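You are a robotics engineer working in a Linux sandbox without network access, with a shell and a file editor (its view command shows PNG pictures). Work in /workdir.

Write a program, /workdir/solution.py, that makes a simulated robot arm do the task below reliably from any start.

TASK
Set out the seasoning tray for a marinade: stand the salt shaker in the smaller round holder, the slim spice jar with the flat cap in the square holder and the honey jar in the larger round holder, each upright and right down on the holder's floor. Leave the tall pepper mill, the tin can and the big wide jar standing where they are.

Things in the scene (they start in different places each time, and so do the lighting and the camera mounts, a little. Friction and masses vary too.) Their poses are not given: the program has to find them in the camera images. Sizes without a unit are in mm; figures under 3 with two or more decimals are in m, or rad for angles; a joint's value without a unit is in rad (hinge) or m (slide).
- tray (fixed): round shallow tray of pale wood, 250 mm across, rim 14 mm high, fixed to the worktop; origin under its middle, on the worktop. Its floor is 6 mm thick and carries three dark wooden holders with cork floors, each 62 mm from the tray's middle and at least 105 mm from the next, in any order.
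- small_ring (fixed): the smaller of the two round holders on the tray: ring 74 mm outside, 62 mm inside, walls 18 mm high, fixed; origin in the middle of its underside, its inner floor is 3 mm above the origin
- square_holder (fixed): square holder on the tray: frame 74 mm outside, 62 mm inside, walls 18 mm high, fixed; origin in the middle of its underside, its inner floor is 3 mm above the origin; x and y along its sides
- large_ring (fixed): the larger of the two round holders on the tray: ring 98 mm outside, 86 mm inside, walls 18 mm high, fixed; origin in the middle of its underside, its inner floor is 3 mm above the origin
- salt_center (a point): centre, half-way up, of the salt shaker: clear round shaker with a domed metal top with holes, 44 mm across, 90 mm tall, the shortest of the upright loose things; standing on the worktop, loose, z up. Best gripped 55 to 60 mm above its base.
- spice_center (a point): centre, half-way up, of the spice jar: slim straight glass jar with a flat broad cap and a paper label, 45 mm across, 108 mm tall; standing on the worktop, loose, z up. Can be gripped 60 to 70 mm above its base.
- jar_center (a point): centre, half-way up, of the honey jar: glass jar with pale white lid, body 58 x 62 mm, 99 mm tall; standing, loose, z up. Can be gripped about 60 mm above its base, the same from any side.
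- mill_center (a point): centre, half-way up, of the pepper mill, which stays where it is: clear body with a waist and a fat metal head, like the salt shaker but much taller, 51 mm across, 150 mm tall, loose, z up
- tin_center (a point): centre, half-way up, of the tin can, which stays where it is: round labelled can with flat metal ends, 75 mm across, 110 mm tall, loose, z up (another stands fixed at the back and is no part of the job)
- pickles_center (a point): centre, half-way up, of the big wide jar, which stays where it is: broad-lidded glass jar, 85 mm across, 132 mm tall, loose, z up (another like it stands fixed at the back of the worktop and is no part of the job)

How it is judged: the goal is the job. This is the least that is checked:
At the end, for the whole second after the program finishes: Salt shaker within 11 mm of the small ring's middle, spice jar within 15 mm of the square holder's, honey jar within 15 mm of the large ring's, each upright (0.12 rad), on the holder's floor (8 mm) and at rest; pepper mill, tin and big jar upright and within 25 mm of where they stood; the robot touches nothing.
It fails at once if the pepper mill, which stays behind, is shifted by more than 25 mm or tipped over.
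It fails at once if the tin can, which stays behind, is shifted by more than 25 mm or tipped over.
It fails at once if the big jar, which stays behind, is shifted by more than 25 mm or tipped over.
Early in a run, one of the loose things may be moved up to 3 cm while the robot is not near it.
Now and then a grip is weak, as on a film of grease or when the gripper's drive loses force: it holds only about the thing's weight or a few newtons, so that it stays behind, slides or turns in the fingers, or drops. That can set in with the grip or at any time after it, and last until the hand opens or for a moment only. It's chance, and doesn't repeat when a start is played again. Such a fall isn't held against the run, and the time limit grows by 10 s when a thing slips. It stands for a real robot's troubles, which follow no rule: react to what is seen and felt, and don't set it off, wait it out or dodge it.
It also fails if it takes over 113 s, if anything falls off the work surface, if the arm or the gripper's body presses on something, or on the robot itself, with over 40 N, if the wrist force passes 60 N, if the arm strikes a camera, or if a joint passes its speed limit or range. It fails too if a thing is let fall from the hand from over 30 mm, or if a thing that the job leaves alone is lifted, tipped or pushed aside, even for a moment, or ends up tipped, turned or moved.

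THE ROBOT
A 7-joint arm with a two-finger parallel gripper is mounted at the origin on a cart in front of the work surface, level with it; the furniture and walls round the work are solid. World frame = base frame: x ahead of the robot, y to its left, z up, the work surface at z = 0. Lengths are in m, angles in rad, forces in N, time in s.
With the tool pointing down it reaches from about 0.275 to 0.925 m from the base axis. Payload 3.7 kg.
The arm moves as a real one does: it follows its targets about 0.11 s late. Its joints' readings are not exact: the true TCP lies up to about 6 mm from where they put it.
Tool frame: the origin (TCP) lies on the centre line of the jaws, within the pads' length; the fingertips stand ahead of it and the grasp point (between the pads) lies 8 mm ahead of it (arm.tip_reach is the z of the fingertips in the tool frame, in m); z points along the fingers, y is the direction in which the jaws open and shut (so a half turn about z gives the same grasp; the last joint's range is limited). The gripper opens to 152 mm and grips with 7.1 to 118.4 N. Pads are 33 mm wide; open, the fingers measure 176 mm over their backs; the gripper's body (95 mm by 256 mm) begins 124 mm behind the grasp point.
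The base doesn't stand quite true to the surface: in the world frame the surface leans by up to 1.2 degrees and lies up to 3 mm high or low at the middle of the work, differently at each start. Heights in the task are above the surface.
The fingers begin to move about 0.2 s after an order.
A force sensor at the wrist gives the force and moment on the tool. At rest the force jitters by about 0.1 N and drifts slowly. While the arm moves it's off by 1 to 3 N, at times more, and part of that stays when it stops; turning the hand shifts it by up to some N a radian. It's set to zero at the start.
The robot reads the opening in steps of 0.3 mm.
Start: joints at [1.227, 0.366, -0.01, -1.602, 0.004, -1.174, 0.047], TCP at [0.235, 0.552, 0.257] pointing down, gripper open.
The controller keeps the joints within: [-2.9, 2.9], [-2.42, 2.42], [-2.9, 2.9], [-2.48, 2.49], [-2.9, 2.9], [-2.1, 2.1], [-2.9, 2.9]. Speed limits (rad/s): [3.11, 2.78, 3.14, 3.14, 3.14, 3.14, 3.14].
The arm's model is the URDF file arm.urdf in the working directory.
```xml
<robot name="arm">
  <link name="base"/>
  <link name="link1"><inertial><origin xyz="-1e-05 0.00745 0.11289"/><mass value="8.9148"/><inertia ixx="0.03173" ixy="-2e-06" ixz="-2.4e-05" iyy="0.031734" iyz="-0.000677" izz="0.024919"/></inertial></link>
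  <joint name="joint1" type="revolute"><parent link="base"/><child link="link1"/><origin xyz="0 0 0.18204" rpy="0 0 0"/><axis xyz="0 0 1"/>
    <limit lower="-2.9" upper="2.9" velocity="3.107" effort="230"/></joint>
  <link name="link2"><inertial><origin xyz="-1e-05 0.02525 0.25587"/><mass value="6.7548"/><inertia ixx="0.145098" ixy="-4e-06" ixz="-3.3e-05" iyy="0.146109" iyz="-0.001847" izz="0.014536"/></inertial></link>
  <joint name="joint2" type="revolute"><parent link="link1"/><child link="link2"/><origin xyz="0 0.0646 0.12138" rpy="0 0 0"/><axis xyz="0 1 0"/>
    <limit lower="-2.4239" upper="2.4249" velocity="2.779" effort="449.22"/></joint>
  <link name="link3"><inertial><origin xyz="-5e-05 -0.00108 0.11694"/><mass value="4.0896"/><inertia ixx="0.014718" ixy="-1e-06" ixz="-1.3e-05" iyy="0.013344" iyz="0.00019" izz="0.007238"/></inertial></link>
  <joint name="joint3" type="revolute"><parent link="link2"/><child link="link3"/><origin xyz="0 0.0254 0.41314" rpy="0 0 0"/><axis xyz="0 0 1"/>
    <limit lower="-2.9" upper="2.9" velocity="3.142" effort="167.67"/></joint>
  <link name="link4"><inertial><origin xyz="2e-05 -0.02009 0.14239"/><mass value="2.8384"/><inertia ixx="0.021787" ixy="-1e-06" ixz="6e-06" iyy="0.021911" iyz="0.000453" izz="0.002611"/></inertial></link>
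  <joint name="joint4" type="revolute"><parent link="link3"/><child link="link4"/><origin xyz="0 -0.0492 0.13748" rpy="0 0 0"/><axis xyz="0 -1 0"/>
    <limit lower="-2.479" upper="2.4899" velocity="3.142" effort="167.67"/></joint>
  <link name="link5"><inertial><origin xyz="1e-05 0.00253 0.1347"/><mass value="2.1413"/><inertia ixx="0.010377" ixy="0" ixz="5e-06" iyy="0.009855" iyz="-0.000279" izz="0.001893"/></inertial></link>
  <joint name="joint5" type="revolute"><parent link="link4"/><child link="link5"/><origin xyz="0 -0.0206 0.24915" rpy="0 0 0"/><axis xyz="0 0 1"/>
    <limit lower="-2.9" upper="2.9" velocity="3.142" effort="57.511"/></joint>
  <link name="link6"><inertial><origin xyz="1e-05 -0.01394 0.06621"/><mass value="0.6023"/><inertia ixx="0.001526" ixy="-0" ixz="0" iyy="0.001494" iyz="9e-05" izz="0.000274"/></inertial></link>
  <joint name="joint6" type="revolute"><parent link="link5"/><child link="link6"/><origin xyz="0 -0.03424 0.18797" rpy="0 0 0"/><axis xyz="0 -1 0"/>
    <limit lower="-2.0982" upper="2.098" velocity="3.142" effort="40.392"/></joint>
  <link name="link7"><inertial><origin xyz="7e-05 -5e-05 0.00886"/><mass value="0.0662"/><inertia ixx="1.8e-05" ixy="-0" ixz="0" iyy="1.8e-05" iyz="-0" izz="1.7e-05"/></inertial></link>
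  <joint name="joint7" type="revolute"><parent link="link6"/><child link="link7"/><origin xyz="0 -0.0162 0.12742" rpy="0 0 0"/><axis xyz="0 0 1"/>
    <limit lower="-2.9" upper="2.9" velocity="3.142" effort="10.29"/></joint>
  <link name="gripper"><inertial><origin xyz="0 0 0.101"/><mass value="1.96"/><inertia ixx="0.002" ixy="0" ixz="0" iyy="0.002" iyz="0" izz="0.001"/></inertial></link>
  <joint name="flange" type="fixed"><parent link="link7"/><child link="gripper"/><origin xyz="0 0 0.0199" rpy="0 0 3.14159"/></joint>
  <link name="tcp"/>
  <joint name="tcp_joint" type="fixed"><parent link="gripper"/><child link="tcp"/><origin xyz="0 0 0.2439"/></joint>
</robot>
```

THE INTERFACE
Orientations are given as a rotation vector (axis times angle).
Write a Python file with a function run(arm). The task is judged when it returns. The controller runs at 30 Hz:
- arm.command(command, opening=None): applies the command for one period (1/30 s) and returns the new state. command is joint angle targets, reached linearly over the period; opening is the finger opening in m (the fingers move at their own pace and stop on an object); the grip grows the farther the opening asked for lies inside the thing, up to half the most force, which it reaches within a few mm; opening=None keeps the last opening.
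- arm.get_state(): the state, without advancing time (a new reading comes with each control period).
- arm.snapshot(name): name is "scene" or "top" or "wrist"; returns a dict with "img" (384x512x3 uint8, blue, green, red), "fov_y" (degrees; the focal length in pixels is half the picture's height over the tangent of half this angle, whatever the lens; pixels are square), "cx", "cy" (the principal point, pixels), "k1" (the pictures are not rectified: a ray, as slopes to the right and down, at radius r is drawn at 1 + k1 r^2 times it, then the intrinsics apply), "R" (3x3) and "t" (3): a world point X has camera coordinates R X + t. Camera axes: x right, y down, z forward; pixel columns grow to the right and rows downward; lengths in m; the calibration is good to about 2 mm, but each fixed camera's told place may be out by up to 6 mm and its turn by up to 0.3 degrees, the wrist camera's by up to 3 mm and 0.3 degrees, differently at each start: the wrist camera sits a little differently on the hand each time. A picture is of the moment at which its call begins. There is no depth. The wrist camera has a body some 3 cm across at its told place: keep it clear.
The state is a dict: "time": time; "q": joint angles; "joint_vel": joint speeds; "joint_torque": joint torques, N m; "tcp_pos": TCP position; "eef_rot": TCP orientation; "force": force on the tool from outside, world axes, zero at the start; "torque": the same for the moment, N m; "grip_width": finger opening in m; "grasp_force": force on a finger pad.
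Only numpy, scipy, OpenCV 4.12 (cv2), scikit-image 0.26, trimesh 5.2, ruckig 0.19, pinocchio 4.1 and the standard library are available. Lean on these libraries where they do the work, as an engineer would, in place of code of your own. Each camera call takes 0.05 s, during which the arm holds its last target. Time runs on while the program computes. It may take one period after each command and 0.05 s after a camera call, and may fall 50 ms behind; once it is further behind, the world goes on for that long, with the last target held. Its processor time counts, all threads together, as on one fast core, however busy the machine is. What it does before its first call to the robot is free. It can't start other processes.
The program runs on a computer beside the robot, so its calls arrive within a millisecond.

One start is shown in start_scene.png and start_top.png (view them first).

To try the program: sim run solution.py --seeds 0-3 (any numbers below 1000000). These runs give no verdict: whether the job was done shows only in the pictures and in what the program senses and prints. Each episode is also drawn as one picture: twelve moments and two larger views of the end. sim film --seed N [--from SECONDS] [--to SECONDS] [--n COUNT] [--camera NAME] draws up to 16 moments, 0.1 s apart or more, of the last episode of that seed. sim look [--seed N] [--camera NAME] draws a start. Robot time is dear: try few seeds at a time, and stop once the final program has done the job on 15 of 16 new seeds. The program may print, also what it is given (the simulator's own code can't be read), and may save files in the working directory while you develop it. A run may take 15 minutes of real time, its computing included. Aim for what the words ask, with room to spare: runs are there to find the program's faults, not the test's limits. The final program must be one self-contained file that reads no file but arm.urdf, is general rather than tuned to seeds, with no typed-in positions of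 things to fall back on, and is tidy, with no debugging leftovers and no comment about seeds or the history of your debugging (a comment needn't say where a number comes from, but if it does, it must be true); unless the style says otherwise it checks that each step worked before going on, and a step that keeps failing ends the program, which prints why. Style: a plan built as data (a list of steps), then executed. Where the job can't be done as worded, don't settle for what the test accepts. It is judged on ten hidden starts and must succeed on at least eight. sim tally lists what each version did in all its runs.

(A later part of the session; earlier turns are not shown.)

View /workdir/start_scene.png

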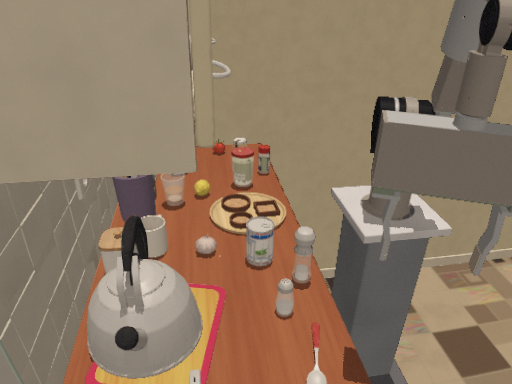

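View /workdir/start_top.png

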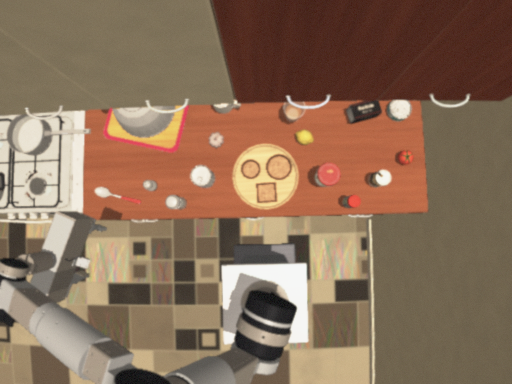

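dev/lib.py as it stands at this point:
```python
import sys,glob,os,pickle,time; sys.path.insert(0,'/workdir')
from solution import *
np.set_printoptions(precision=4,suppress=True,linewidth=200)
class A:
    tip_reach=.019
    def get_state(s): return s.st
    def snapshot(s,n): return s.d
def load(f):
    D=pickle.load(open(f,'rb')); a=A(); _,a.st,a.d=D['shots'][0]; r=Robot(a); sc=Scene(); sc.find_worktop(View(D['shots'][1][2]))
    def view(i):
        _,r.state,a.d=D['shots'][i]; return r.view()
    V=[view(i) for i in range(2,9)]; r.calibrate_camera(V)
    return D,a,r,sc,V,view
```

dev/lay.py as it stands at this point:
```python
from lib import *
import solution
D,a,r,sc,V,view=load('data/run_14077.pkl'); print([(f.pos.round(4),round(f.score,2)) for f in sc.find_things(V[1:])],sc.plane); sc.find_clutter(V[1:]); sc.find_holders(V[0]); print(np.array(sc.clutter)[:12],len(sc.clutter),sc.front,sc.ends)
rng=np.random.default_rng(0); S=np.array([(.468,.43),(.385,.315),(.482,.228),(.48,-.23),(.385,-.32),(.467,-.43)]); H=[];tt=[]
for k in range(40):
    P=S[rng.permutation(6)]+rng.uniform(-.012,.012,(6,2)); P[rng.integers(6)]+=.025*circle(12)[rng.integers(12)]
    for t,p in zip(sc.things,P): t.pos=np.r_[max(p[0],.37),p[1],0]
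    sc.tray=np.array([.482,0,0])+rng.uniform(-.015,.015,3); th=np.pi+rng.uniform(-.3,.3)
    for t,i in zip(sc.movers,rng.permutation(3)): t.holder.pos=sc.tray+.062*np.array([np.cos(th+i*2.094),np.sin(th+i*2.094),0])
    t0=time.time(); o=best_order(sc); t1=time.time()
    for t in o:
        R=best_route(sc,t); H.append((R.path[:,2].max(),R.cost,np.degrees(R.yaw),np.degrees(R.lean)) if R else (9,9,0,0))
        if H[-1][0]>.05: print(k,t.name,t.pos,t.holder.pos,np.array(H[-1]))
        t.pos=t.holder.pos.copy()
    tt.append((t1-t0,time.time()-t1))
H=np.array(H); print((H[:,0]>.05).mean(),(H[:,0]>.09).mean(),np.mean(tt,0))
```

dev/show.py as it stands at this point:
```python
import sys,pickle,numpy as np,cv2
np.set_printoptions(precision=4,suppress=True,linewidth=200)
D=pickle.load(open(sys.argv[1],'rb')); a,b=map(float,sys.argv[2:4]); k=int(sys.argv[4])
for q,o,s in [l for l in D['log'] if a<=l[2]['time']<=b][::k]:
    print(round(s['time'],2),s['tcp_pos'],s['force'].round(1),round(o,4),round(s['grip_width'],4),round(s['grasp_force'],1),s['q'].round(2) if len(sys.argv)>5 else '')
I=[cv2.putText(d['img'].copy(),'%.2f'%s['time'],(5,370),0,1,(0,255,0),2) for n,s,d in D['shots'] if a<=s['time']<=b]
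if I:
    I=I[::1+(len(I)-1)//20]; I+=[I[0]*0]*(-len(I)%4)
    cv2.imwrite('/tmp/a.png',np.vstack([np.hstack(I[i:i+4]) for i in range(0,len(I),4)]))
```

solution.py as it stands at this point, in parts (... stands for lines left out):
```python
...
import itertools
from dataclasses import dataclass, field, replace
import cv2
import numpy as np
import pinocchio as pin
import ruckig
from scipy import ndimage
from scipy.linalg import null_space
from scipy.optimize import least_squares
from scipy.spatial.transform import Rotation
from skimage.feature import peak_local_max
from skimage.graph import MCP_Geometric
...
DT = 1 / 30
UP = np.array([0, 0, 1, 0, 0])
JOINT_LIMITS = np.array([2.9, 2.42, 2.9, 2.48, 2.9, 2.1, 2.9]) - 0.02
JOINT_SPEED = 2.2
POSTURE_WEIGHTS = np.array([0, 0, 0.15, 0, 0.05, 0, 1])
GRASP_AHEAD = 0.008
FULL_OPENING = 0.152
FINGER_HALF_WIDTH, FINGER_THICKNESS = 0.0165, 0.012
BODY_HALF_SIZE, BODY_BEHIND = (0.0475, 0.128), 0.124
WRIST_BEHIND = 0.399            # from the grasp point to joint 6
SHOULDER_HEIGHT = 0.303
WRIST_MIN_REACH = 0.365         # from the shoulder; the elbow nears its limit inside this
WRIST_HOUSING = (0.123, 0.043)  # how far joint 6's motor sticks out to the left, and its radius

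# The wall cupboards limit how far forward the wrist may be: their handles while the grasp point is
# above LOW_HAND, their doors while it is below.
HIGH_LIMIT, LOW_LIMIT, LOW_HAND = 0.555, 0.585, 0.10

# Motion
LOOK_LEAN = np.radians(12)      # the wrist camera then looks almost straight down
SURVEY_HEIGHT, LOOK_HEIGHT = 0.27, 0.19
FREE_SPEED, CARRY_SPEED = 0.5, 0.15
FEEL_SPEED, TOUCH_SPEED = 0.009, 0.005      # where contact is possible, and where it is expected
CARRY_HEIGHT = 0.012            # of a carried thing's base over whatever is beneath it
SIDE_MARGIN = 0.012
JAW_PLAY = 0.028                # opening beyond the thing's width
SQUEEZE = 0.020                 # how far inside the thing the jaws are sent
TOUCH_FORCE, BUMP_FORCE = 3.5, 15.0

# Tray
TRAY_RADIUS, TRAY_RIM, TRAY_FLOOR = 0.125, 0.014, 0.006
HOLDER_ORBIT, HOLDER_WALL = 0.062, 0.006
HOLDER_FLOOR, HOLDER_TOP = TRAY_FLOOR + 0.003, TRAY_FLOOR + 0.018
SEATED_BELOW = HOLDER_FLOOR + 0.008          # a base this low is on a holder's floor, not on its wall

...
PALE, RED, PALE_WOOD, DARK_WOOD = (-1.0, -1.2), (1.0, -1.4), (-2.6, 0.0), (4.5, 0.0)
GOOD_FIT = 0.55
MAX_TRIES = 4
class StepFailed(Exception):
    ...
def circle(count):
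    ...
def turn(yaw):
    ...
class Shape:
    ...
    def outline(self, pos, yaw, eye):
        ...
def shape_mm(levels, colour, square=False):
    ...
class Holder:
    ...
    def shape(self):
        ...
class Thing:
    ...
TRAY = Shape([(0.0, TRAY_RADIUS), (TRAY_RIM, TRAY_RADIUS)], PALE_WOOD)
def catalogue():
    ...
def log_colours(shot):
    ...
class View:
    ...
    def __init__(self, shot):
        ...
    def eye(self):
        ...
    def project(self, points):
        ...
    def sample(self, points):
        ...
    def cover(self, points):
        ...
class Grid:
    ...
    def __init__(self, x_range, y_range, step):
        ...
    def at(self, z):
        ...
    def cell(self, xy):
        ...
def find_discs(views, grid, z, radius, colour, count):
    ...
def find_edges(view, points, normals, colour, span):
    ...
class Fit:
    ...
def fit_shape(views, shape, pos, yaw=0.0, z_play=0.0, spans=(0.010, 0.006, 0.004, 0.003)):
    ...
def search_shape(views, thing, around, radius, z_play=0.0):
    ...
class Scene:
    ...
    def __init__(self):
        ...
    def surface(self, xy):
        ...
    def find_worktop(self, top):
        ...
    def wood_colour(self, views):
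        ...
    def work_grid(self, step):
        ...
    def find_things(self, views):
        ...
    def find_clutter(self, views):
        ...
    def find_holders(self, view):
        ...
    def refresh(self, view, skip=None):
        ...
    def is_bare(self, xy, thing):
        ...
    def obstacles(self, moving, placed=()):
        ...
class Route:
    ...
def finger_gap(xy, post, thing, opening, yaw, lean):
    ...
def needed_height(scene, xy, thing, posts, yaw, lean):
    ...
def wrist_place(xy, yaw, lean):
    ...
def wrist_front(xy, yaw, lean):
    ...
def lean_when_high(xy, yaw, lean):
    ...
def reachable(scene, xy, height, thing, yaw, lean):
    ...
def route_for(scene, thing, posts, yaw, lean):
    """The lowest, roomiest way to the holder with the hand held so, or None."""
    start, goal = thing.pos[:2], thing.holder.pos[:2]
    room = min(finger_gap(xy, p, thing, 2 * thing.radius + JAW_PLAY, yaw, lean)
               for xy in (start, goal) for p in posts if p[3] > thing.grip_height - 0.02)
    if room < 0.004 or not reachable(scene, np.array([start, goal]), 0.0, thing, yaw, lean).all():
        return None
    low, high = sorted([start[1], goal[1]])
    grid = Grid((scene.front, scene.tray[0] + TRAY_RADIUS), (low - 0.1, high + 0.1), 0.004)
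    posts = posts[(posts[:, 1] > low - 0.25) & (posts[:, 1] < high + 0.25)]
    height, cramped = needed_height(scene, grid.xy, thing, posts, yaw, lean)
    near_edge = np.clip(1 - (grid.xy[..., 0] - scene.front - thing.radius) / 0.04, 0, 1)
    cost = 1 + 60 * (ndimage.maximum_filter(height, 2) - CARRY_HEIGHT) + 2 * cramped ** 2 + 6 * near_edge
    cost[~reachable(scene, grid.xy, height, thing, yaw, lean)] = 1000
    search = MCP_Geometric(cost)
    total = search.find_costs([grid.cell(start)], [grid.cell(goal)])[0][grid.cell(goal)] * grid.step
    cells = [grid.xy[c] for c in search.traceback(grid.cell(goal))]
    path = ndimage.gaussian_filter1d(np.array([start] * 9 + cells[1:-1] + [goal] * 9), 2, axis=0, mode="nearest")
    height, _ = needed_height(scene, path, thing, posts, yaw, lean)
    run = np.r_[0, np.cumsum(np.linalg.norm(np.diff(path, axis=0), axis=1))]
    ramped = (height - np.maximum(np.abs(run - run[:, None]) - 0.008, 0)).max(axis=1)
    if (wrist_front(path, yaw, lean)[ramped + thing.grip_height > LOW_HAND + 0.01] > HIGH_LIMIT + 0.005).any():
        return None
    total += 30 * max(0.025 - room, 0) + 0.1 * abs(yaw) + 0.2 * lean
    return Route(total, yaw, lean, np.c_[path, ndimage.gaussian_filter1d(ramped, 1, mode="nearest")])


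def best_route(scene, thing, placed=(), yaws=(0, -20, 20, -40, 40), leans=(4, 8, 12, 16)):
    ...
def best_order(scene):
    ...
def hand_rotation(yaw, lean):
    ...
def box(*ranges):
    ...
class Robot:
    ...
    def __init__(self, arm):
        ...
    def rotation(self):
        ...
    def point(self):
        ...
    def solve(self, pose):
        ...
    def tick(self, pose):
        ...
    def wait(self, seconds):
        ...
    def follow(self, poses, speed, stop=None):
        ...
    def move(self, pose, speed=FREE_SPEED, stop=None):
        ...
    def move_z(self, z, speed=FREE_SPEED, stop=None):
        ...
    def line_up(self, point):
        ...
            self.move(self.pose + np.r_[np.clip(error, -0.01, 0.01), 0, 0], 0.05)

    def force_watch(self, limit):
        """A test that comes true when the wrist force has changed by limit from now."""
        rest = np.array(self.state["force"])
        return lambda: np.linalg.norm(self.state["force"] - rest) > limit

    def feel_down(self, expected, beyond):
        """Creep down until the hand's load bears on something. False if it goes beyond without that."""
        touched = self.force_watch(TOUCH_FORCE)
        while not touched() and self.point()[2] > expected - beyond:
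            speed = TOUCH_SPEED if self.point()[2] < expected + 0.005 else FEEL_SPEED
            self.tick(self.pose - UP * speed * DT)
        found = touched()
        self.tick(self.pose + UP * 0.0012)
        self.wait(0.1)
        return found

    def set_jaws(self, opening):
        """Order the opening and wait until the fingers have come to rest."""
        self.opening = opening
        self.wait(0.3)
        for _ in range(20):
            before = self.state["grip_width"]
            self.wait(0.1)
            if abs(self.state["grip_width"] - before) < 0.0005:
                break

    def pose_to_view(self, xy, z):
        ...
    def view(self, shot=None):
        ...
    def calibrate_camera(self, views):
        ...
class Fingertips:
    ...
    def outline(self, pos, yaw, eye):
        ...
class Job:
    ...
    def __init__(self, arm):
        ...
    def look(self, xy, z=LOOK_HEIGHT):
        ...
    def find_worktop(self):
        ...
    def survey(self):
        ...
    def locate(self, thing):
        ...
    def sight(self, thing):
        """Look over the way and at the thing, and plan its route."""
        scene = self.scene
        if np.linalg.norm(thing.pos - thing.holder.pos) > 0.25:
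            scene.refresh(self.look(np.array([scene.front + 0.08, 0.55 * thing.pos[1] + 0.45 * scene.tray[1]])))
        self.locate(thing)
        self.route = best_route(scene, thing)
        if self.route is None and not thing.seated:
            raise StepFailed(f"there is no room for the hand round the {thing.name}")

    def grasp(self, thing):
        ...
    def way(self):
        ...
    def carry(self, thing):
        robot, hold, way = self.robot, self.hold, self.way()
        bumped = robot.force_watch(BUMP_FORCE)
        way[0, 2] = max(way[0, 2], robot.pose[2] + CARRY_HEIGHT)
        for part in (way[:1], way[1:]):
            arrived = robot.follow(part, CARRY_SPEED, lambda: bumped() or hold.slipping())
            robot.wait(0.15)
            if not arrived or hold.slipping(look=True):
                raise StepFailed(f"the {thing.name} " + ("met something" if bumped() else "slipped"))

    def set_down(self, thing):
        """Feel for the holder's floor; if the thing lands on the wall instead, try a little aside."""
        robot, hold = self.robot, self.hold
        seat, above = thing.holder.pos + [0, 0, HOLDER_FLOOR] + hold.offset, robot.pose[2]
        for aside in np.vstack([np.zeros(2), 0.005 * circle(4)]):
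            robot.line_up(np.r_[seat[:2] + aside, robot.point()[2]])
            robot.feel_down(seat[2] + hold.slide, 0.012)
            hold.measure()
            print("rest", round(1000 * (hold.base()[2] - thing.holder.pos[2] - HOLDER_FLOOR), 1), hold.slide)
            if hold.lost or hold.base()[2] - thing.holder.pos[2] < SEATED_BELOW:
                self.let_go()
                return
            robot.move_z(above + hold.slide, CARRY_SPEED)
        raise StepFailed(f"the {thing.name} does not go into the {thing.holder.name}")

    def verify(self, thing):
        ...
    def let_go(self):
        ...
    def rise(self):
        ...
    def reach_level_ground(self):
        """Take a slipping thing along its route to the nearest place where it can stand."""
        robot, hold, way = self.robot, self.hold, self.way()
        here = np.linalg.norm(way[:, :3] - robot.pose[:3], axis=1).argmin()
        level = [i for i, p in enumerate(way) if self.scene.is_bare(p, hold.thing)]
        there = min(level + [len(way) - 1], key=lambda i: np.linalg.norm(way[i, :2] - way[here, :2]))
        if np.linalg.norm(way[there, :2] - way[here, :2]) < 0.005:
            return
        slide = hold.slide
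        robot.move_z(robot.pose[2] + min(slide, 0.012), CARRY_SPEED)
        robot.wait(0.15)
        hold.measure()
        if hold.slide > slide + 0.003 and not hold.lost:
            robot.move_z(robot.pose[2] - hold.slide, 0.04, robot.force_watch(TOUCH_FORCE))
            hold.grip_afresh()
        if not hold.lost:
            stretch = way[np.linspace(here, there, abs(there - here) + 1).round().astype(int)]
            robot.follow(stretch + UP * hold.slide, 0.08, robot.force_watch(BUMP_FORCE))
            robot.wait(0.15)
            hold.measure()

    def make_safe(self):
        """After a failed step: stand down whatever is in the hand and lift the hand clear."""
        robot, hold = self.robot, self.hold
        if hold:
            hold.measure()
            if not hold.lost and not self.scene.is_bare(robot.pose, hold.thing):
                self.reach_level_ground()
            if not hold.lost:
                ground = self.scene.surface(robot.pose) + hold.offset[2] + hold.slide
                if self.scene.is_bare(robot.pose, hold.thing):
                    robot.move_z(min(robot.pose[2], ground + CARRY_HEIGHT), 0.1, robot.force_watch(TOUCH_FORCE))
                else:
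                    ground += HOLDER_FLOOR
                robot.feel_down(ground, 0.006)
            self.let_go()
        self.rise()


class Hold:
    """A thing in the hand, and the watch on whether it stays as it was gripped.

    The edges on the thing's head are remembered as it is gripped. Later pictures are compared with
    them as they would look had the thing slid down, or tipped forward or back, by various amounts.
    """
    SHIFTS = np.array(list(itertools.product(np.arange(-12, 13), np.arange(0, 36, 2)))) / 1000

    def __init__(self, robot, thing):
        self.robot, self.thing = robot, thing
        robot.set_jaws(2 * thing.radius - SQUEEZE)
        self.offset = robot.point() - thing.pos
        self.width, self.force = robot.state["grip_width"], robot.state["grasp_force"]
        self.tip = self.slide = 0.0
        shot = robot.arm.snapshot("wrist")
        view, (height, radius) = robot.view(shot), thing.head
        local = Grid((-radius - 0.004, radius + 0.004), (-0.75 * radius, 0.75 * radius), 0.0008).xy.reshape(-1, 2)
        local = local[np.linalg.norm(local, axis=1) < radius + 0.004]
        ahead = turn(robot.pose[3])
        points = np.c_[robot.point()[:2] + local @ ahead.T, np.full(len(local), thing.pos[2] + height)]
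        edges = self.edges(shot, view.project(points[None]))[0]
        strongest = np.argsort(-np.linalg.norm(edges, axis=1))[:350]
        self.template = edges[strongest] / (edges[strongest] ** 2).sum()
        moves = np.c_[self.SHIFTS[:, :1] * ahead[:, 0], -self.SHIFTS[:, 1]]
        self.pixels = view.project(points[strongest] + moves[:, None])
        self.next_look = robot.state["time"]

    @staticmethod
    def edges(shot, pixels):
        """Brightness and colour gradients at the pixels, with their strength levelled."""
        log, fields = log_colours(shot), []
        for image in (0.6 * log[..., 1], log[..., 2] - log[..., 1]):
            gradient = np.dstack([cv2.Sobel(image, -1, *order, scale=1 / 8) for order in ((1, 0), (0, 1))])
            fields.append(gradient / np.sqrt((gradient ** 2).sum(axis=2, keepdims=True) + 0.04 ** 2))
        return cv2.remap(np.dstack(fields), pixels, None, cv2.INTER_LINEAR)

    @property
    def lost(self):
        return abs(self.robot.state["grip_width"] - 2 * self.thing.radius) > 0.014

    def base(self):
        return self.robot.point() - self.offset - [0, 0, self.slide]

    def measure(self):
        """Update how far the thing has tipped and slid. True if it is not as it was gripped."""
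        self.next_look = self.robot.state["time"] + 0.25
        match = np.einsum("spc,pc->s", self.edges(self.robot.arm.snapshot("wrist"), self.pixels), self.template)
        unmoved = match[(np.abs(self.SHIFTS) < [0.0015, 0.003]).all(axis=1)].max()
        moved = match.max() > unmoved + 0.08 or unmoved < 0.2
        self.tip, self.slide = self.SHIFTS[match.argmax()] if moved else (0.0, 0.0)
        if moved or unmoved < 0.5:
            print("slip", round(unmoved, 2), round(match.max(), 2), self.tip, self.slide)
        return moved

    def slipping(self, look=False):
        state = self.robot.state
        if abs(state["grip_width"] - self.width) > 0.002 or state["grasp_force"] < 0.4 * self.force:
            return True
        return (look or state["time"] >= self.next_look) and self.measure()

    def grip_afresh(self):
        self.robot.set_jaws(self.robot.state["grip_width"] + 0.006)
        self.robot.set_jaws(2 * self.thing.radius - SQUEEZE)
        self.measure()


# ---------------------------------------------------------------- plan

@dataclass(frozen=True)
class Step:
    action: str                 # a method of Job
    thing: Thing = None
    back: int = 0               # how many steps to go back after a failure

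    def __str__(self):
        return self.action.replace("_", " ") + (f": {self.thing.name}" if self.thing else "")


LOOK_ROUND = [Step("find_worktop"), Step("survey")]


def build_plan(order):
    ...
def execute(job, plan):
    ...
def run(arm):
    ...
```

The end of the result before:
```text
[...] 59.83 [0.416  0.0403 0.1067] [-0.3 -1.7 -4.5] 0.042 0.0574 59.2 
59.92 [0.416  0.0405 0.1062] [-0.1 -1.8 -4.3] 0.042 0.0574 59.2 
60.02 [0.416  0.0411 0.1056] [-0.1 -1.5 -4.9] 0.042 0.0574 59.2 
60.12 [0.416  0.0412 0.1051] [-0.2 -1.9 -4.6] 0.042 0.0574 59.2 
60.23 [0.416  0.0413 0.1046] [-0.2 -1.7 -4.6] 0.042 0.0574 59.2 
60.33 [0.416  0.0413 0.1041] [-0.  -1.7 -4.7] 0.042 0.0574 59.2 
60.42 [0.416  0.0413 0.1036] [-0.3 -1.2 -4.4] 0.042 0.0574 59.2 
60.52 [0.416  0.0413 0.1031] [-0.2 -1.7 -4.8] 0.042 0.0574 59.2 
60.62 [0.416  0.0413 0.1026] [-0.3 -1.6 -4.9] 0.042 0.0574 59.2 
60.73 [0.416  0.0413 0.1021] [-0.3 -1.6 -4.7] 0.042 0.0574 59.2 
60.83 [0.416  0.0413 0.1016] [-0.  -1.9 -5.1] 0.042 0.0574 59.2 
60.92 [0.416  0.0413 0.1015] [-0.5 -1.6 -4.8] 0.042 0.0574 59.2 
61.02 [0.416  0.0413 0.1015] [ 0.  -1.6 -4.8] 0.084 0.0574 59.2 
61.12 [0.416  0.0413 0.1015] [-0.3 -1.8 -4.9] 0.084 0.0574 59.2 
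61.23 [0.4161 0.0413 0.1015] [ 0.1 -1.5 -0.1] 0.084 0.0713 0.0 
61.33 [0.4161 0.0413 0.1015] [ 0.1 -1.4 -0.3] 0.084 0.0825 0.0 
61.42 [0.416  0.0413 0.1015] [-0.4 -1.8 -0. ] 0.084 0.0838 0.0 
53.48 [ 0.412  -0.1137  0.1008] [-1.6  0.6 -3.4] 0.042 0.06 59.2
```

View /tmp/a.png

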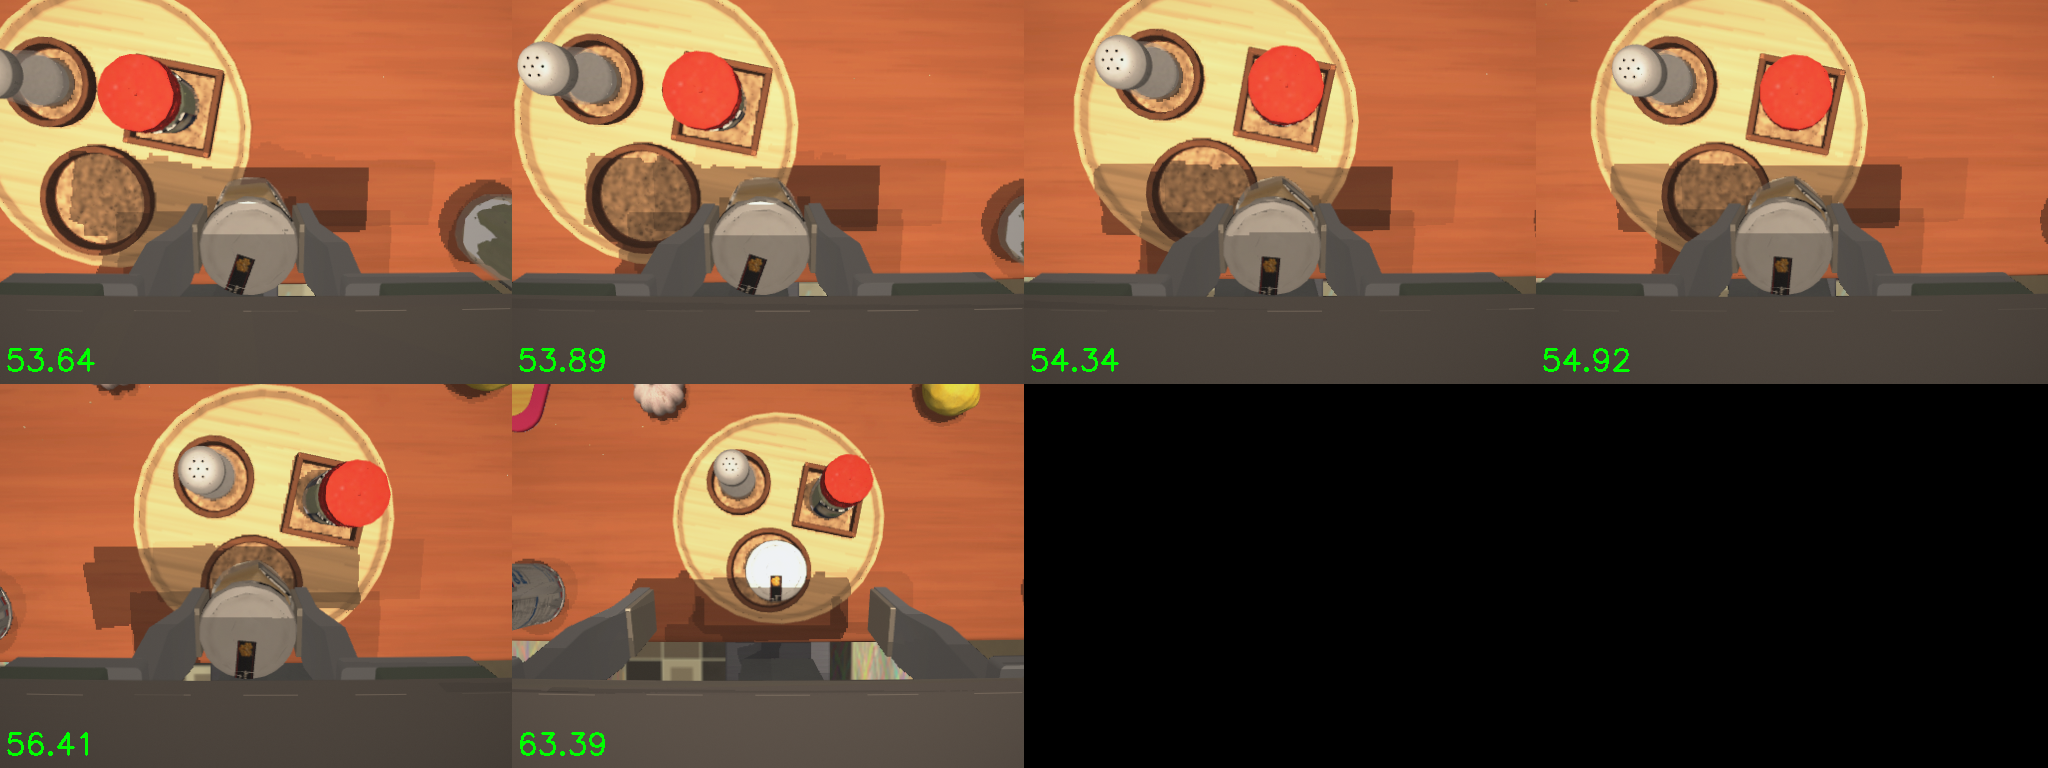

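```bash
cd /workdir; python3 - <<'E'
exec(open('dev/ed.py').read())
rep("0.555, 0.585, 0.10","0.555, 0.585, 0.085")
rep("np.array([start, goal]), 0.0, thing, yaw, lean)","np.array([start, goal]), np.array([0, HOLDER_TOP]) + CARRY_HEIGHT,\n                                     thing, yaw, lean)")
rep("> LOW_HAND + 0.01] > HIGH_LIMIT + 0.005","> LOW_HAND + 0.02] > HIGH_LIMIT + 0.005")
between("    def feel_down(","    def set_jaws(",'''    def feel_down(self, expected, lowest):
        """Creep down until the hand's load bears on something, slowest near the expected height."""
        touched = self.force_watch(TOUCH_FORCE)
        while not touched() and self.point()[2] > lowest:
            speed = TOUCH_SPEED if abs(self.point()[2] - expected) < 0.005 else FEEL_SPEED
            self.tick(self.pose - UP * speed * DT)
        self.tick(self.pose + UP * 0.0012)
        self.wait(0.1)

''')
rep("robot.feel_down(seat[2] + hold.slide, 0.012)","robot.feel_down(seat[2] + hold.slide, seat[2] - 0.012)")
between("        slide = hold.slide\n","class Hold:",'''        slide = hold.slide
        robot.move_z(robot.pose[2] + 0.01, CARRY_SPEED)
        robot.wait(0.2)
        hold.measure()
        if hold.slide > slide + 0.004 and not hold.lost:
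            robot.move_z(robot.pose[2] - hold.slide, 0.03, robot.force_watch(TOUCH_FORCE))
            hold.grip_afresh()
        if not hold.lost:
            stretch = way[np.linspace(here, there, abs(there - here) + 1).round().astype(int)]
            robot.follow(stretch + UP * (hold.slide + 0.004), 0.08, robot.force_watch(BUMP_FORCE))
            robot.wait(0.2)
            hold.measure()

    def stand_down(self):
        """Lower a badly held thing onto level ground."""
        robot, hold, scene = self.robot, self.hold, self.scene
        hold.measure()
        if not hold.lost and not scene.is_bare(robot.pose, hold.thing):
            self.reach_level_ground()
        if hold.lost:
            return
        ground = scene.surface(robot.pose) + hold.offset[2]
        if scene.is_bare(robot.pose, hold.thing):
            robot.move_z(min(robot.pose[2], ground + hold.MAX_SLIDE), 0.1, robot.force_watch(BUMP_FORCE))
        else:
            ground += HOLDER_FLOOR
        robot.feel_down(ground + hold.slide, ground - 0.006)
        hold.measure()

    def make_safe(self):
        """After a failed step: put down whatever is in the hand and lift the hand clear."""
        if self.hold:
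            self.stand_down()
            self.let_go()
        self.rise()


''')
between("class Hold:","    def grip_afresh",'''class Hold:
    """A grip on a thing, and the watch on whether the thing stays as it was gripped.

    The edges on the thing's head are remembered as it is gripped. Later pictures are compared with
    them as they would look had the thing tipped forward or back, slid down or spun.
    """
    MAX_SLIDE = 0.036
    SHIFTS = box(np.linspace(-0.012, 0.012, 25), np.linspace(0, MAX_SLIDE, 19))     # (ahead, down)
    SPINS = np.radians(np.arange(-36, 37, 4))

    def __init__(self, robot, thing):
        self.robot, self.thing = robot, thing
        self.bumped = robot.force_watch(BUMP_FORCE)
        robot.set_jaws(2 * thing.radius - SQUEEZE)
        self.offset = robot.point() - thing.pos
        self.width, self.force = robot.state["grip_width"], robot.state["grasp_force"]
        self.slide, self.next_look = 0.0, robot.state["time"] + WATCH_PERIOD
        shot = robot.arm.snapshot("wrist")
        height, radius = thing.head
        self.view, self.frame = robot.view(shot), turn(robot.pose[3])
        self.head = np.r_[robot.point()[:2], thing.pos[2] + height]
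        spots = Grid((-radius - 0.004, radius + 0.004), (-0.75 * radius, 0.75 * radius), 0.0008).xy.reshape(-1, 2)
        spots = spots[np.linalg.norm(spots, axis=1) < radius + 0.004]
        edges = cv2.remap(self.edges(shot), self.pixels(spots, np.zeros((1, 2))), None, cv2.INTER_LINEAR)[0]
        strongest = np.argsort(-np.linalg.norm(edges, axis=1))[:350]
        self.spots, self.template = spots[strongest], edges[strongest] / (edges[strongest] ** 2).sum()

    @staticmethod
    def edges(shot):
        """Brightness and colour gradients, with their strength levelled."""
        log, fields = log_colours(shot), []
        for image in (0.6 * log[..., 1], log[..., 2] - log[..., 1]):
            gradient = np.dstack([cv2.Sobel(image, -1, *order, scale=1 / 8) for order in ((1, 0), (0, 1))])
            fields.append(gradient / np.sqrt((gradient ** 2).sum(axis=2, keepdims=True) + 0.04 ** 2))
        return np.dstack(fields)

    def pixels(self, spots, shifts):
        points = np.c_[spots @ self.frame.T, np.zeros(len(spots))]
        moves = np.c_[shifts[:, :1] * self.frame[:, 0], -shifts[:, 1]]
        return self.view.project(self.head + points + moves[:, None])

    def matches(self, edges, spin=0.0):
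        """How well the remembered edges, so spun, match at each of the shifts (1 is perfectly)."""
        found = cv2.remap(edges, self.pixels(self.spots @ turn(spin).T, self.SHIFTS), None, cv2.INTER_LINEAR)
        template = self.template.reshape(-1, 2) @ turn(spin)
        return found.reshape(len(found), -1) @ template.ravel()

    @property
    def lost(self):
        return abs(self.robot.state["grip_width"] - 2 * self.thing.radius) > 0.014

    def base(self):
        return self.robot.point() - self.offset - [0, 0, self.slide]

    def slipping(self, look=False):
        """Whether the thing is felt to move in the fingers or, when a look is due, is seen to."""
        state = self.robot.state
        if abs(state["grip_width"] - self.width) > 0.002 or state["grasp_force"] < 0.4 * self.force:
            return True
        if not look and state["time"] < self.next_look:
            return False
        self.next_look = state["time"] + WATCH_PERIOD
        match = self.matches(self.edges(self.robot.arm.snapshot("wrist")))
        unmoved = match[(np.abs(self.SHIFTS) < [0.0015, 0.003]).all(axis=1)].max()
        return match.max() > unmoved + 0.1 or unmoved < 0.25

    def measure(self):
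        """Update how far the thing has slid down, if the picture tells."""
        edges = self.edges(self.robot.arm.snapshot("wrist"))
        match = np.max([self.matches(edges, spin) for spin in self.SPINS], axis=0)
        print("measure", round(match.max(), 2), self.SHIFTS[match.argmax()])
        if match.max() > 0.35:
            self.slide = self.SHIFTS[match.argmax(), 1]

''')
rep("TOUCH_FORCE, BUMP_FORCE = 3.5, 15.0\n","TOUCH_FORCE, BUMP_FORCE = 3.5, 18.0\nWATCH_PERIOD = 0.22             # between pictures of a carried thing\n")
rep("        bumped = robot.force_watch(BUMP_FORCE)\n        way[0","        way[0")
rep("lambda: bumped() or hold.slipping()","lambda: hold.bumped() or hold.slipping()")
rep('if bumped() else','if hold.bumped() else')
rep("""        if np.linalg.norm(thing.pos - thing.holder.pos) > 0.25:
""","""        if min(np.linalg.norm((thing.pos - p)[:2]) for p in (thing.holder.pos, self.robot.point())) > 0.25:
""")
save()
E
cat > dev/t3.py <<'E'
from lib import *
for f,k,t0,t1 in (('8598',2,49.3,57),('14789',0,50.4,53),('14789',0,60.7,69),('1036',2,20.3,22),('20889',0,52.7,55)):
    D,a,r,sc,V,view=load(f'data/run_{f}.pkl'); sc.find_things(V[1:]); th=sc.things[k]
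    I=[i for i,s in enumerate(D['shots']) if t0<s[1]['time']<t1]; view(I[0]); r.pose=np.r_[r.point(),0,.1]; th.pos=r.point()-[0,0,th.grip_height]
    r.set_jaws=lambda o:None; h=Hold(r,th); print(f)
    for i in I[1:][-7:]:
        view(i); t=time.time(); h.width=r.state['grip_width']; h.force=0; s=h.slipping(True); t2=time.time(); print(round(r.state['time'],1),s,round(t2-t,3),end=' '); h.measure(); 
    print(time.time()-t2)
E
python3 dev/t3.py; python3 dev/lay.py | tail -12
```

```text
8598
53.1 False 0.024 measure 0.98 [0. 0.]
53.4 False 0.023 measure 0.88 [0. 0.]
53.6 False 0.022 measure 0.66 [0. 0.]
53.9 False 0.022 measure 0.65 [0. 0.]
54.3 True 0.022 measure 0.49 [0. 0.]
54.9 True 0.022 measure 0.49 [0. 0.]
56.4 True 0.023 measure 0.49 [0. 0.]
0.22833704948425293
14789
50.7 False 0.023 measure 1.0 [0. 0.]
51.0 True 0.022 measure 0.9 [0.001 0.004]
51.3 True 0.022 measure 0.87 [0.003 0.002]
0.23180007934570312
14789
63.8 False 0.023 measure 0.82 [0. 0.]
64.0 False 0.023 measure 0.78 [0. 0.]
64.3 False 0.022 measure 0.58 [-0.002  0.008]
64.5 False 0.024 measure 0.56 [-0.002  0.008]
64.8 False 0.023 measure 0.58 [-0.002  0.008]
65.0 False 0.023 measure 0.55 [-0.002  0.008]
67.8 False 0.024 measure 0.61 [-0.002  0.008]
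0.24507808685302734
1036
20.8 True 0.023 measure 0.76 [-0.002  0.002]
0.24456524848937988
20889
53.0 False 0.023 measure 0.96 [0.    0.002]
53.2 False 0.023 measure 0.96 [0.    0.002]
53.5 False 0.023 measure 0.97 [0.    0.002]
0.2316434383392334
 [ 0.646   0.54    0.017   0.0296]
 [ 0.444   0.638   0.0147  0.024 ]
 [ 0.646   0.478   0.0147  0.024 ]
 [ 0.594   0.34    0.0138  0.0218]
 [ 0.632   0.506   0.0119  0.0175]
 [ 0.646   0.56    0.0119  0.0175]] 49 0.33200000000000013 [-0.64   0.696]
3 salt shaker [ 0.4598 -0.4194  0.    ] [ 0.5109  0.0619 -0.0001] [ 0.0658  1.6077  0.     16.    ]
13 salt shaker [0.4794 0.4301 0.    ] [ 0.5095  0.0531 -0.0023] [ 0.0664  1.4049  0.     12.    ]
19 salt shaker [ 0.4691 -0.419   0.    ] [0.5202 0.0444 0.0023] [ 0.0658  1.5582  0.     16.    ]
25 salt shaker [ 0.4673 -0.4373  0.    ] [ 0.4192  0.0071 -0.0058] [0.122  1.5484 0.     4.    ]
34 salt shaker [ 0.4755 -0.4388  0.    ] [0.5167 0.0493 0.002 ] [0.122 1.603 0.    8.   ]
0.041666666666666664 0.016666666666666666 [0.6872 0.5357]
```

```bash
cd /workdir; python3 - <<'E'
import pickle,cv2,numpy as np
D=pickle.load(open('data/run_14789.pkl','rb'))
S=[(s,d) for n,s,d in D['shots'] if 60.7<s['time']<69]; S=[S[0]]+S[-7:]
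I=[cv2.putText(cv2.resize(d['img'][180:300,200:310],None,fx=4,fy=4,interpolation=cv2.INTER_CUBIC),'%.1f w%.1f'%(s['time'],s['grip_width']*1e3),(5,30),0,1,(0,255,0),2) for s,d in S]
cv2.imwrite('/tmp/a.png',np.vstack([np.hstack(I[:4]),np.hstack(I[4:])]))
E
```

View /tmp/a.png

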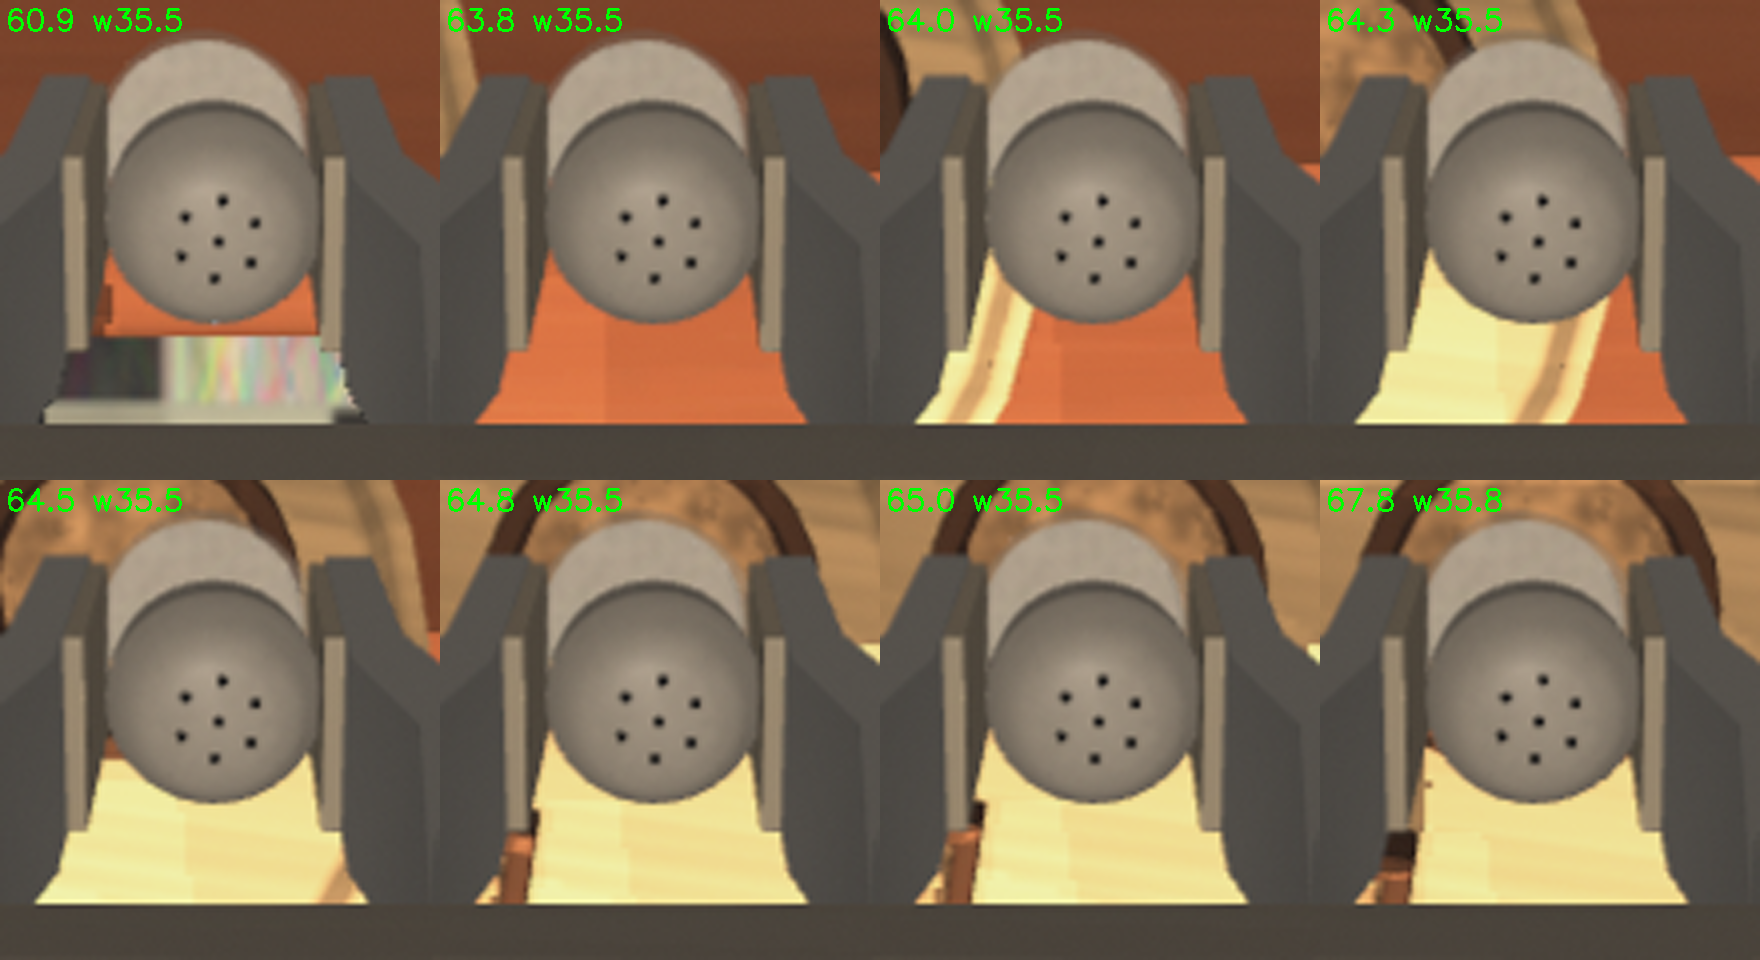

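```bash
cd /workdir; python3 - <<'E'
exec(open('dev/ed.py').read())
rep("np.arange(-36, 37, 4)","np.arange(-36, 37, 6)")
rep("    SPINS =","    UNMOVED = (np.abs(SHIFTS) < [0.0015, 0.003]).all(axis=1)\n    SPINS =")
rep("""        unmoved = match[(np.abs(self.SHIFTS) < [0.0015, 0.003]).all(axis=1)].max()
""","""        unmoved = match[self.UNMOVED].max()
""")
rep("""            self.slide = self.SHIFTS[match.argmax(), 1]
""","""            self.slide = self.SHIFTS[(match + 0.1 * self.UNMOVED).argmax(), 1]
""")
save()
E
cat > dev/inj_tail.py <<'E'

_carry=Job.carry; CUR={}; DONE=set()
def carry(self,thing):
    CUR.clear()
    if thing.name not in DONE: CUR.update(job=self,thing=thing,t=self.robot.state['time'],n=len(DONE)); DONE.add(thing.name)
    _carry(self,thing)
Job.carry=carry
_cmd=Rec.command
def command(s,q,o=None):
    if CUR:
        j,th=CUR['job'],CUR['thing']; st=j.robot.state; mode=MODES[(CUR['n']+int(abs(j.scene.tray[1])*1e4))%3]
        d=np.linalg.norm(j.robot.point()[:2]-th.holder.pos[:2])
        if 'on' not in CUR and (d<mode[0] if mode[0] else st['time']>CUR['t']+1.2):
            CUR.update(on=st['time'],w=st['grip_width'],f=st['grasp_force']); print('INJECT',th.name,mode,round(st['time'],1))
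        if 'on' in CUR:
            if o>CUR['w'] or st['time']>CUR['on']+mode[1]: CUR.clear()
            else:
                st=dict(_cmd(s,q,CUR['w']+.0008))
                if mode[2]: st['grasp_force']=CUR['f']; st['grip_width']=CUR['w']
                return st
    return _cmd(s,q,o)
Rec.command=command
MODES=[(0,99,True),(.075,99,True),(.055,.15,False)]
E
cat solution.py dev/rec_tail.py dev/inj_tail.py > dev/injected.py; sim run dev/injected.py --seeds 11-13 | grep -Ev "s  (find|grasp|verify)"
```

```text
seed 11: ran (72.27 s, 3.37 s of it while the program computed)
  peaks (forces smoothed over 0.04 s; joint_speed as a share of its limit): {'wrist_N': 17.21, 'joint_speed': 0.62}
  printed:
      0.0 s  survey
     10.9 s  sight: salt shaker
     20.1 s  carry: salt shaker
    INJECT salt shaker (0, 99, True) 21.4
     25.1 s  set down: salt shaker
    measure 0.76 [0. 0.]
    rest 0.9 0.0
    the salt shaker stands 1.2 mm from the middle of the small ring
     31.1 s  sight: honey jar
     35.6 s  carry: honey jar
    INJECT honey jar (0.075, 99, True) 37.5
     38.5 s  set down: honey jar
    measure 0.76 [0. 0.]
    rest -0.3 0.0
    the honey jar stands 0.2 mm from the middle of the large ring
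     44.8 s  sight: spice jar
     50.5 s  carry: spice jar
    INJECT spice jar (0.055, 0.15, False) 53.6
     54.2 s  failed: the spice jar slipped
    measure 0.69 [0.004 0.024]
    measure 0.71 [0.004 0.024]
     57.9 s  sight: spice jar
     62.2 s  carry: spice jar
     63.5 s  set down: spice jar
    measure 0.95 [0. 0.]
    rest -0.0 0.0
    the spice jar stands 0.7 mm from the middle of the square holder
    The tray is set out.
    data/run_6441.pkl
seed 12: ran (60.79 s, 3.48 s of it while the program computed)
  peaks (forces smoothed over 0.04 s; joint_speed as a share of its limit): {'wrist_N': 12.13, 'joint_speed': 0.52}
  printed:
      0.0 s  survey
     10.9 s  sight: spice jar
     17.5 s  carry: spice jar
    INJECT spice jar (0.055, 0.15, False) 21.6
     22.1 s  failed: the spice jar slipped
    measure 0.94 [0. 0.]
    measure 0.94 [0. 0.]
     27.4 s  sight: spice jar
    the spice jar stands 7.0 mm from the middle of the square holder
     28.3 s  sight: honey jar
     33.0 s  carry: honey jar
    INJECT honey jar (0, 99, True) 34.2
     36.1 s  set down: honey jar
    measure 0.62 [0. 0.]
    rest 0.7 0.0
    the honey jar stands 1.8 mm from the middle of the large ring
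     43.0 s  sight: salt shaker
     49.0 s  carry: salt shaker
    INJECT salt shaker (0.075, 99, True) 52.5
     53.4 s  set down: salt shaker
    measure 0.59 [-0.002  0.008]
    rest -0.6 0.002
    the salt shaker stands 1.7 mm from the middle of the small ring
    The tray is set out.
    data/run_7810.pkl
seed 13: ran (77.18 s, 4.5 s of it while the program computed)
  peaks (forces smoothed over 0.04 s; joint_speed as a share of its limit): {'wrist_N': 15.84, 'joint_speed': 0.65}
  printed:
      0.0 s  survey
     10.9 s  sight: salt shaker
     20.3 s  carry: salt shaker
    INJECT salt shaker (0.055, 0.15, False) 24.0
     24.5 s  failed: the salt shaker slipped
    measure 0.69 [-0.001  0.004]
    measure 0.68 [-0.001  0.004]
     29.5 s  sight: salt shaker
    the salt shaker stands 4.5 mm from the middle of the small ring
     30.5 s  sight: spice jar
     36.4 s  carry: spice jar
     36.7 s  failed: the spice jar slipped
    measure 0.8 [-0.001  0.   ]
    INJECT spice jar (0, 99, True) 37.6
    measure 0.58 [-0.002  0.   ]
     40.2 s  sight: spice jar
     44.5 s  carry: spice jar
     50.3 s  set down: spice jar
    measure 0.9 [0. 0.]
    rest -3.7 0.0
    the spice jar stands 0.5 mm from the middle of the square holder
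     57.3 s  sight: honey jar
     62.9 s  carry: honey jar
    INJECT honey jar (0.075, 99, True) 69.2
     70.1 s  set down: honey jar
    measure 0.79 [0.    0.002]
    rest 0.1 0.002
    the honey jar stands 0.6 mm from the middle of the large ring
    The tray is set out.
    data/run_25787.pkl
seed 11 drawn, picture: /workdir/pics/film_17_11.png
seed 12 drawn, picture: /workdir/pics/film_17_12.png
seed 13 drawn, picture: /workdir/pics/film_17_13.png
3 run
```

```bash
cd /workdir; python3 - <<'E'
exec(open('dev/ed.py').read())
rep("""        if np.linalg.norm(way[there, :2] - way[here, :2]) < 0.005:
            return
""","""        if np.linalg.norm(way[there, :2] - robot.pose[:2]) < 0.008:
            robot.line_up(np.r_[way[there, :2], robot.point()[2]])
            return
""")
save()
E
sed -i "s/CUR\['w'\]+.0008/CUR['w']+.003/; s/if o>CUR\['w'\] or/if o>CUR['w']+.004 or/; s/^MODES=.*/MODES=[(0,99,True),(.085,99,True),(.1,.3,False)]/" dev/inj_tail.py
cat solution.py dev/rec_tail.py dev/inj_tail.py > dev/injected.py; sim run dev/injected.py --seeds 11-13 | grep -Ev "s  (find|grasp|verify)"
```

```text
seed 11: ran (77.29 s, 4.16 s of it while the program computed)
  peaks (forces smoothed over 0.04 s; joint_speed as a share of its limit): {'wrist_N': 18.36, 'joint_speed': 0.62}
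  printed:
      0.0 s  survey
     10.9 s  sight: salt shaker
     20.1 s  carry: salt shaker
    INJECT salt shaker (0, 99, True) 21.4
     22.1 s  failed: the salt shaker slipped
    measure 0.75 [0.   0.01]
    measure 0.69 [-0.001  0.   ]
     27.1 s  sight: salt shaker
     31.1 s  carry: salt shaker
     35.3 s  set down: salt shaker
    measure 0.76 [-0.001  0.004]
    rest 1.1 0.0
    the salt shaker stands 0.8 mm from the middle of the small ring
     41.2 s  sight: honey jar
     45.7 s  carry: honey jar
    INJECT honey jar (0.085, 99, True) 47.6
     48.3 s  failed: the honey jar slipped
    measure 0.32 [-0.002  0.002]
    measure 0.31 [0.003 0.004]
    measure 0.27 [-0.008  0.004]
    measure 0.62 [0.003 0.   ]
     56.7 s  sight: honey jar
    the honey jar stands 5.8 mm from the middle of the large ring
     57.8 s  sight: spice jar
     63.4 s  carry: spice jar
    INJECT spice jar (0.1, 0.3, False) 66.2
     66.8 s  failed: the spice jar slipped
    measure 0.92 [0.001 0.01 ]
    measure 0.93 [0.    0.012]
    measure 0.92 [0.    0.012]
    measure 0.93 [0.001 0.01 ]
     74.8 s  sight: spice jar
    the spice jar stands 1.3 mm from the middle of the square holder
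    The tray is set out.
    data/run_6441.pkl
seed 12: ran (84.92 s, 4.25 s of it while the program computed)
  peaks (forces smoothed over 0.04 s; joint_speed as a share of its limit): {'wrist_N': 15.81, 'joint_speed': 0.52}
  printed:
      0.0 s  survey
     10.9 s  sight: spice jar
     17.5 s  carry: spice jar
    INJECT spice jar (0.1, 0.3, False) 21.1
     21.6 s  failed: the spice jar slipped
    measure 0.69 [-0.001  0.02 ]
    measure 0.67 [-0.001  0.018]
    measure 0.7 [-0.001  0.02 ]
    measure 0.66 [-0.001  0.02 ]
     27.6 s  sight: spice jar
     31.3 s  carry: spice jar
     32.7 s  set down: spice jar
    measure 1.0 [0. 0.]
    rest -0.1 0.0
    the spice jar stands 1.0 mm from the middle of the square holder
     39.6 s  sight: honey jar
     44.2 s  carry: honey jar
    INJECT honey jar (0, 99, True) 45.5
     46.2 s  failed: the honey jar slipped
    measure 0.82 [-0.003  0.03 ]
    measure 0.56 [-0.005  0.002]
     52.2 s  sight: honey jar
     56.2 s  carry: honey jar
     58.6 s  set down: honey jar
    measure 0.62 [0. 0.]
    rest 0.3 0.0
    the honey jar stands 0.5 mm from the middle of the large ring
     66.2 s  sight: salt shaker
     72.1 s  carry: salt shaker
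    INJECT salt shaker (0.085, 99, True) 75.6
     76.3 s  failed: the salt shaker slipped
    measure 0.28 [0.001 0.014]
    measure 0.32 [0.004 0.014]
    measure 0.24 [-0.012  0.014]
    measure 0.26 [-0.011  0.002]
     80.6 s  sight: salt shaker
     81.6 s  failed: the salt shaker is not seen standing upright
     81.7 s  sight: salt shaker
     82.2 s  failed: the salt shaker is not seen standing upright
     82.3 s  sight: salt shaker
     82.8 s  failed: the salt shaker is not seen standing upright
     82.9 s  sight: salt shaker
     83.3 s  failed: the salt shaker is not seen standing upright
    Giving up after 4 tries at 'sight: salt shaker': the salt shaker is not seen standing upright
    data/run_7810.pkl
seed 13: stopped at 96.57 s: the program stopped with an error, or used up its computing time (96.57 s, 4.77 s of it while the program computed)
  peaks (forces smoothed over 0.04 s; joint_speed as a share of its limit): {'wrist_N': 13.2, 'joint_speed': 0.65}
  printed:
    Traceback (most recent call last):
      File "/workdir/dev/injected.py", line 1042, in run
        pickle.dump(dict(log=r.log,shots=r.shots,notes=r.notes),open(name,'wb'))
        ~~~~~~~~~~~^^^^^^^^^^^^^^^^^^^^^^^^^^^^^^^^^^^^^^^^^^^^^^^^^^^^^^^^^^^^^
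    OSError: [Errno 27] File too large
      0.0 s  survey
     10.9 s  sight: salt shaker
     20.2 s  carry: salt shaker
    INJECT salt shaker (0.1, 0.3, False) 23.5
     24.0 s  failed: the salt shaker slipped
    measure 0.46 [0.002 0.036]
    measure 0.37 [0.001 0.036]
    measure 0.32 [0.001 0.036]
    measure 0.6 [0.002 0.03 ]
     33.3 s  sight: salt shaker
     37.6 s  carry: salt shaker
     39.1 s  set down: salt shaker
    measure 0.88 [0. 0.]
    rest 0.0 0.0
    the salt shaker stands 0.1 mm from the middle of the small ring
     45.3 s  sight: spice jar
     51.1 s  carry: spice jar
    INJECT spice jar (0, 99, True) 52.4
     53.2 s  failed: the spice jar slipped
    measure 0.24 [-0.01   0.002]
    measure 0.2 [-0.012  0.008]
     58.2 s  sight: spice jar
     63.2 s  carry: spice jar
     68.3 s  set down: spice jar
    measure 0.94 [0. 0.]
    rest -2.6 0.0
    the spice jar stands 0.2 mm from the middle of the square holder
     75.1 s  sight: honey jar
     80.8 s  carry: honey jar
    INJECT honey jar (0.085, 99, True) 87.0
     87.8 s  failed: the honey jar slipped
    measure 0.24 [0.004 0.002]
    measure 0.21 [0.009 0.   ]
     94.3 s  sight: honey jar
     95.1 s  failed: the honey jar is not seen standing upright
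     95.2 s  sight: honey jar
     95.6 s  failed: the honey jar is not seen standing upright
     95.7 s  sight: honey jar
     96.0 s  failed: the honey jar is not seen standing upright
     96.1 s  sight: honey jar
     96.5 s  failed: the honey jar is not seen standing upright
    Giving up after 4 tries at 'sight: honey jar': the honey jar is not seen standing upright
    data/run_25787.pkl
seed 11 drawn, picture: /workdir/pics/film_20_11.png
seed 12 drawn, picture: /workdir/pics/film_20_12.png
seed 13 drawn, picture: /workdir/pics/film_20_13.png
3 run
```

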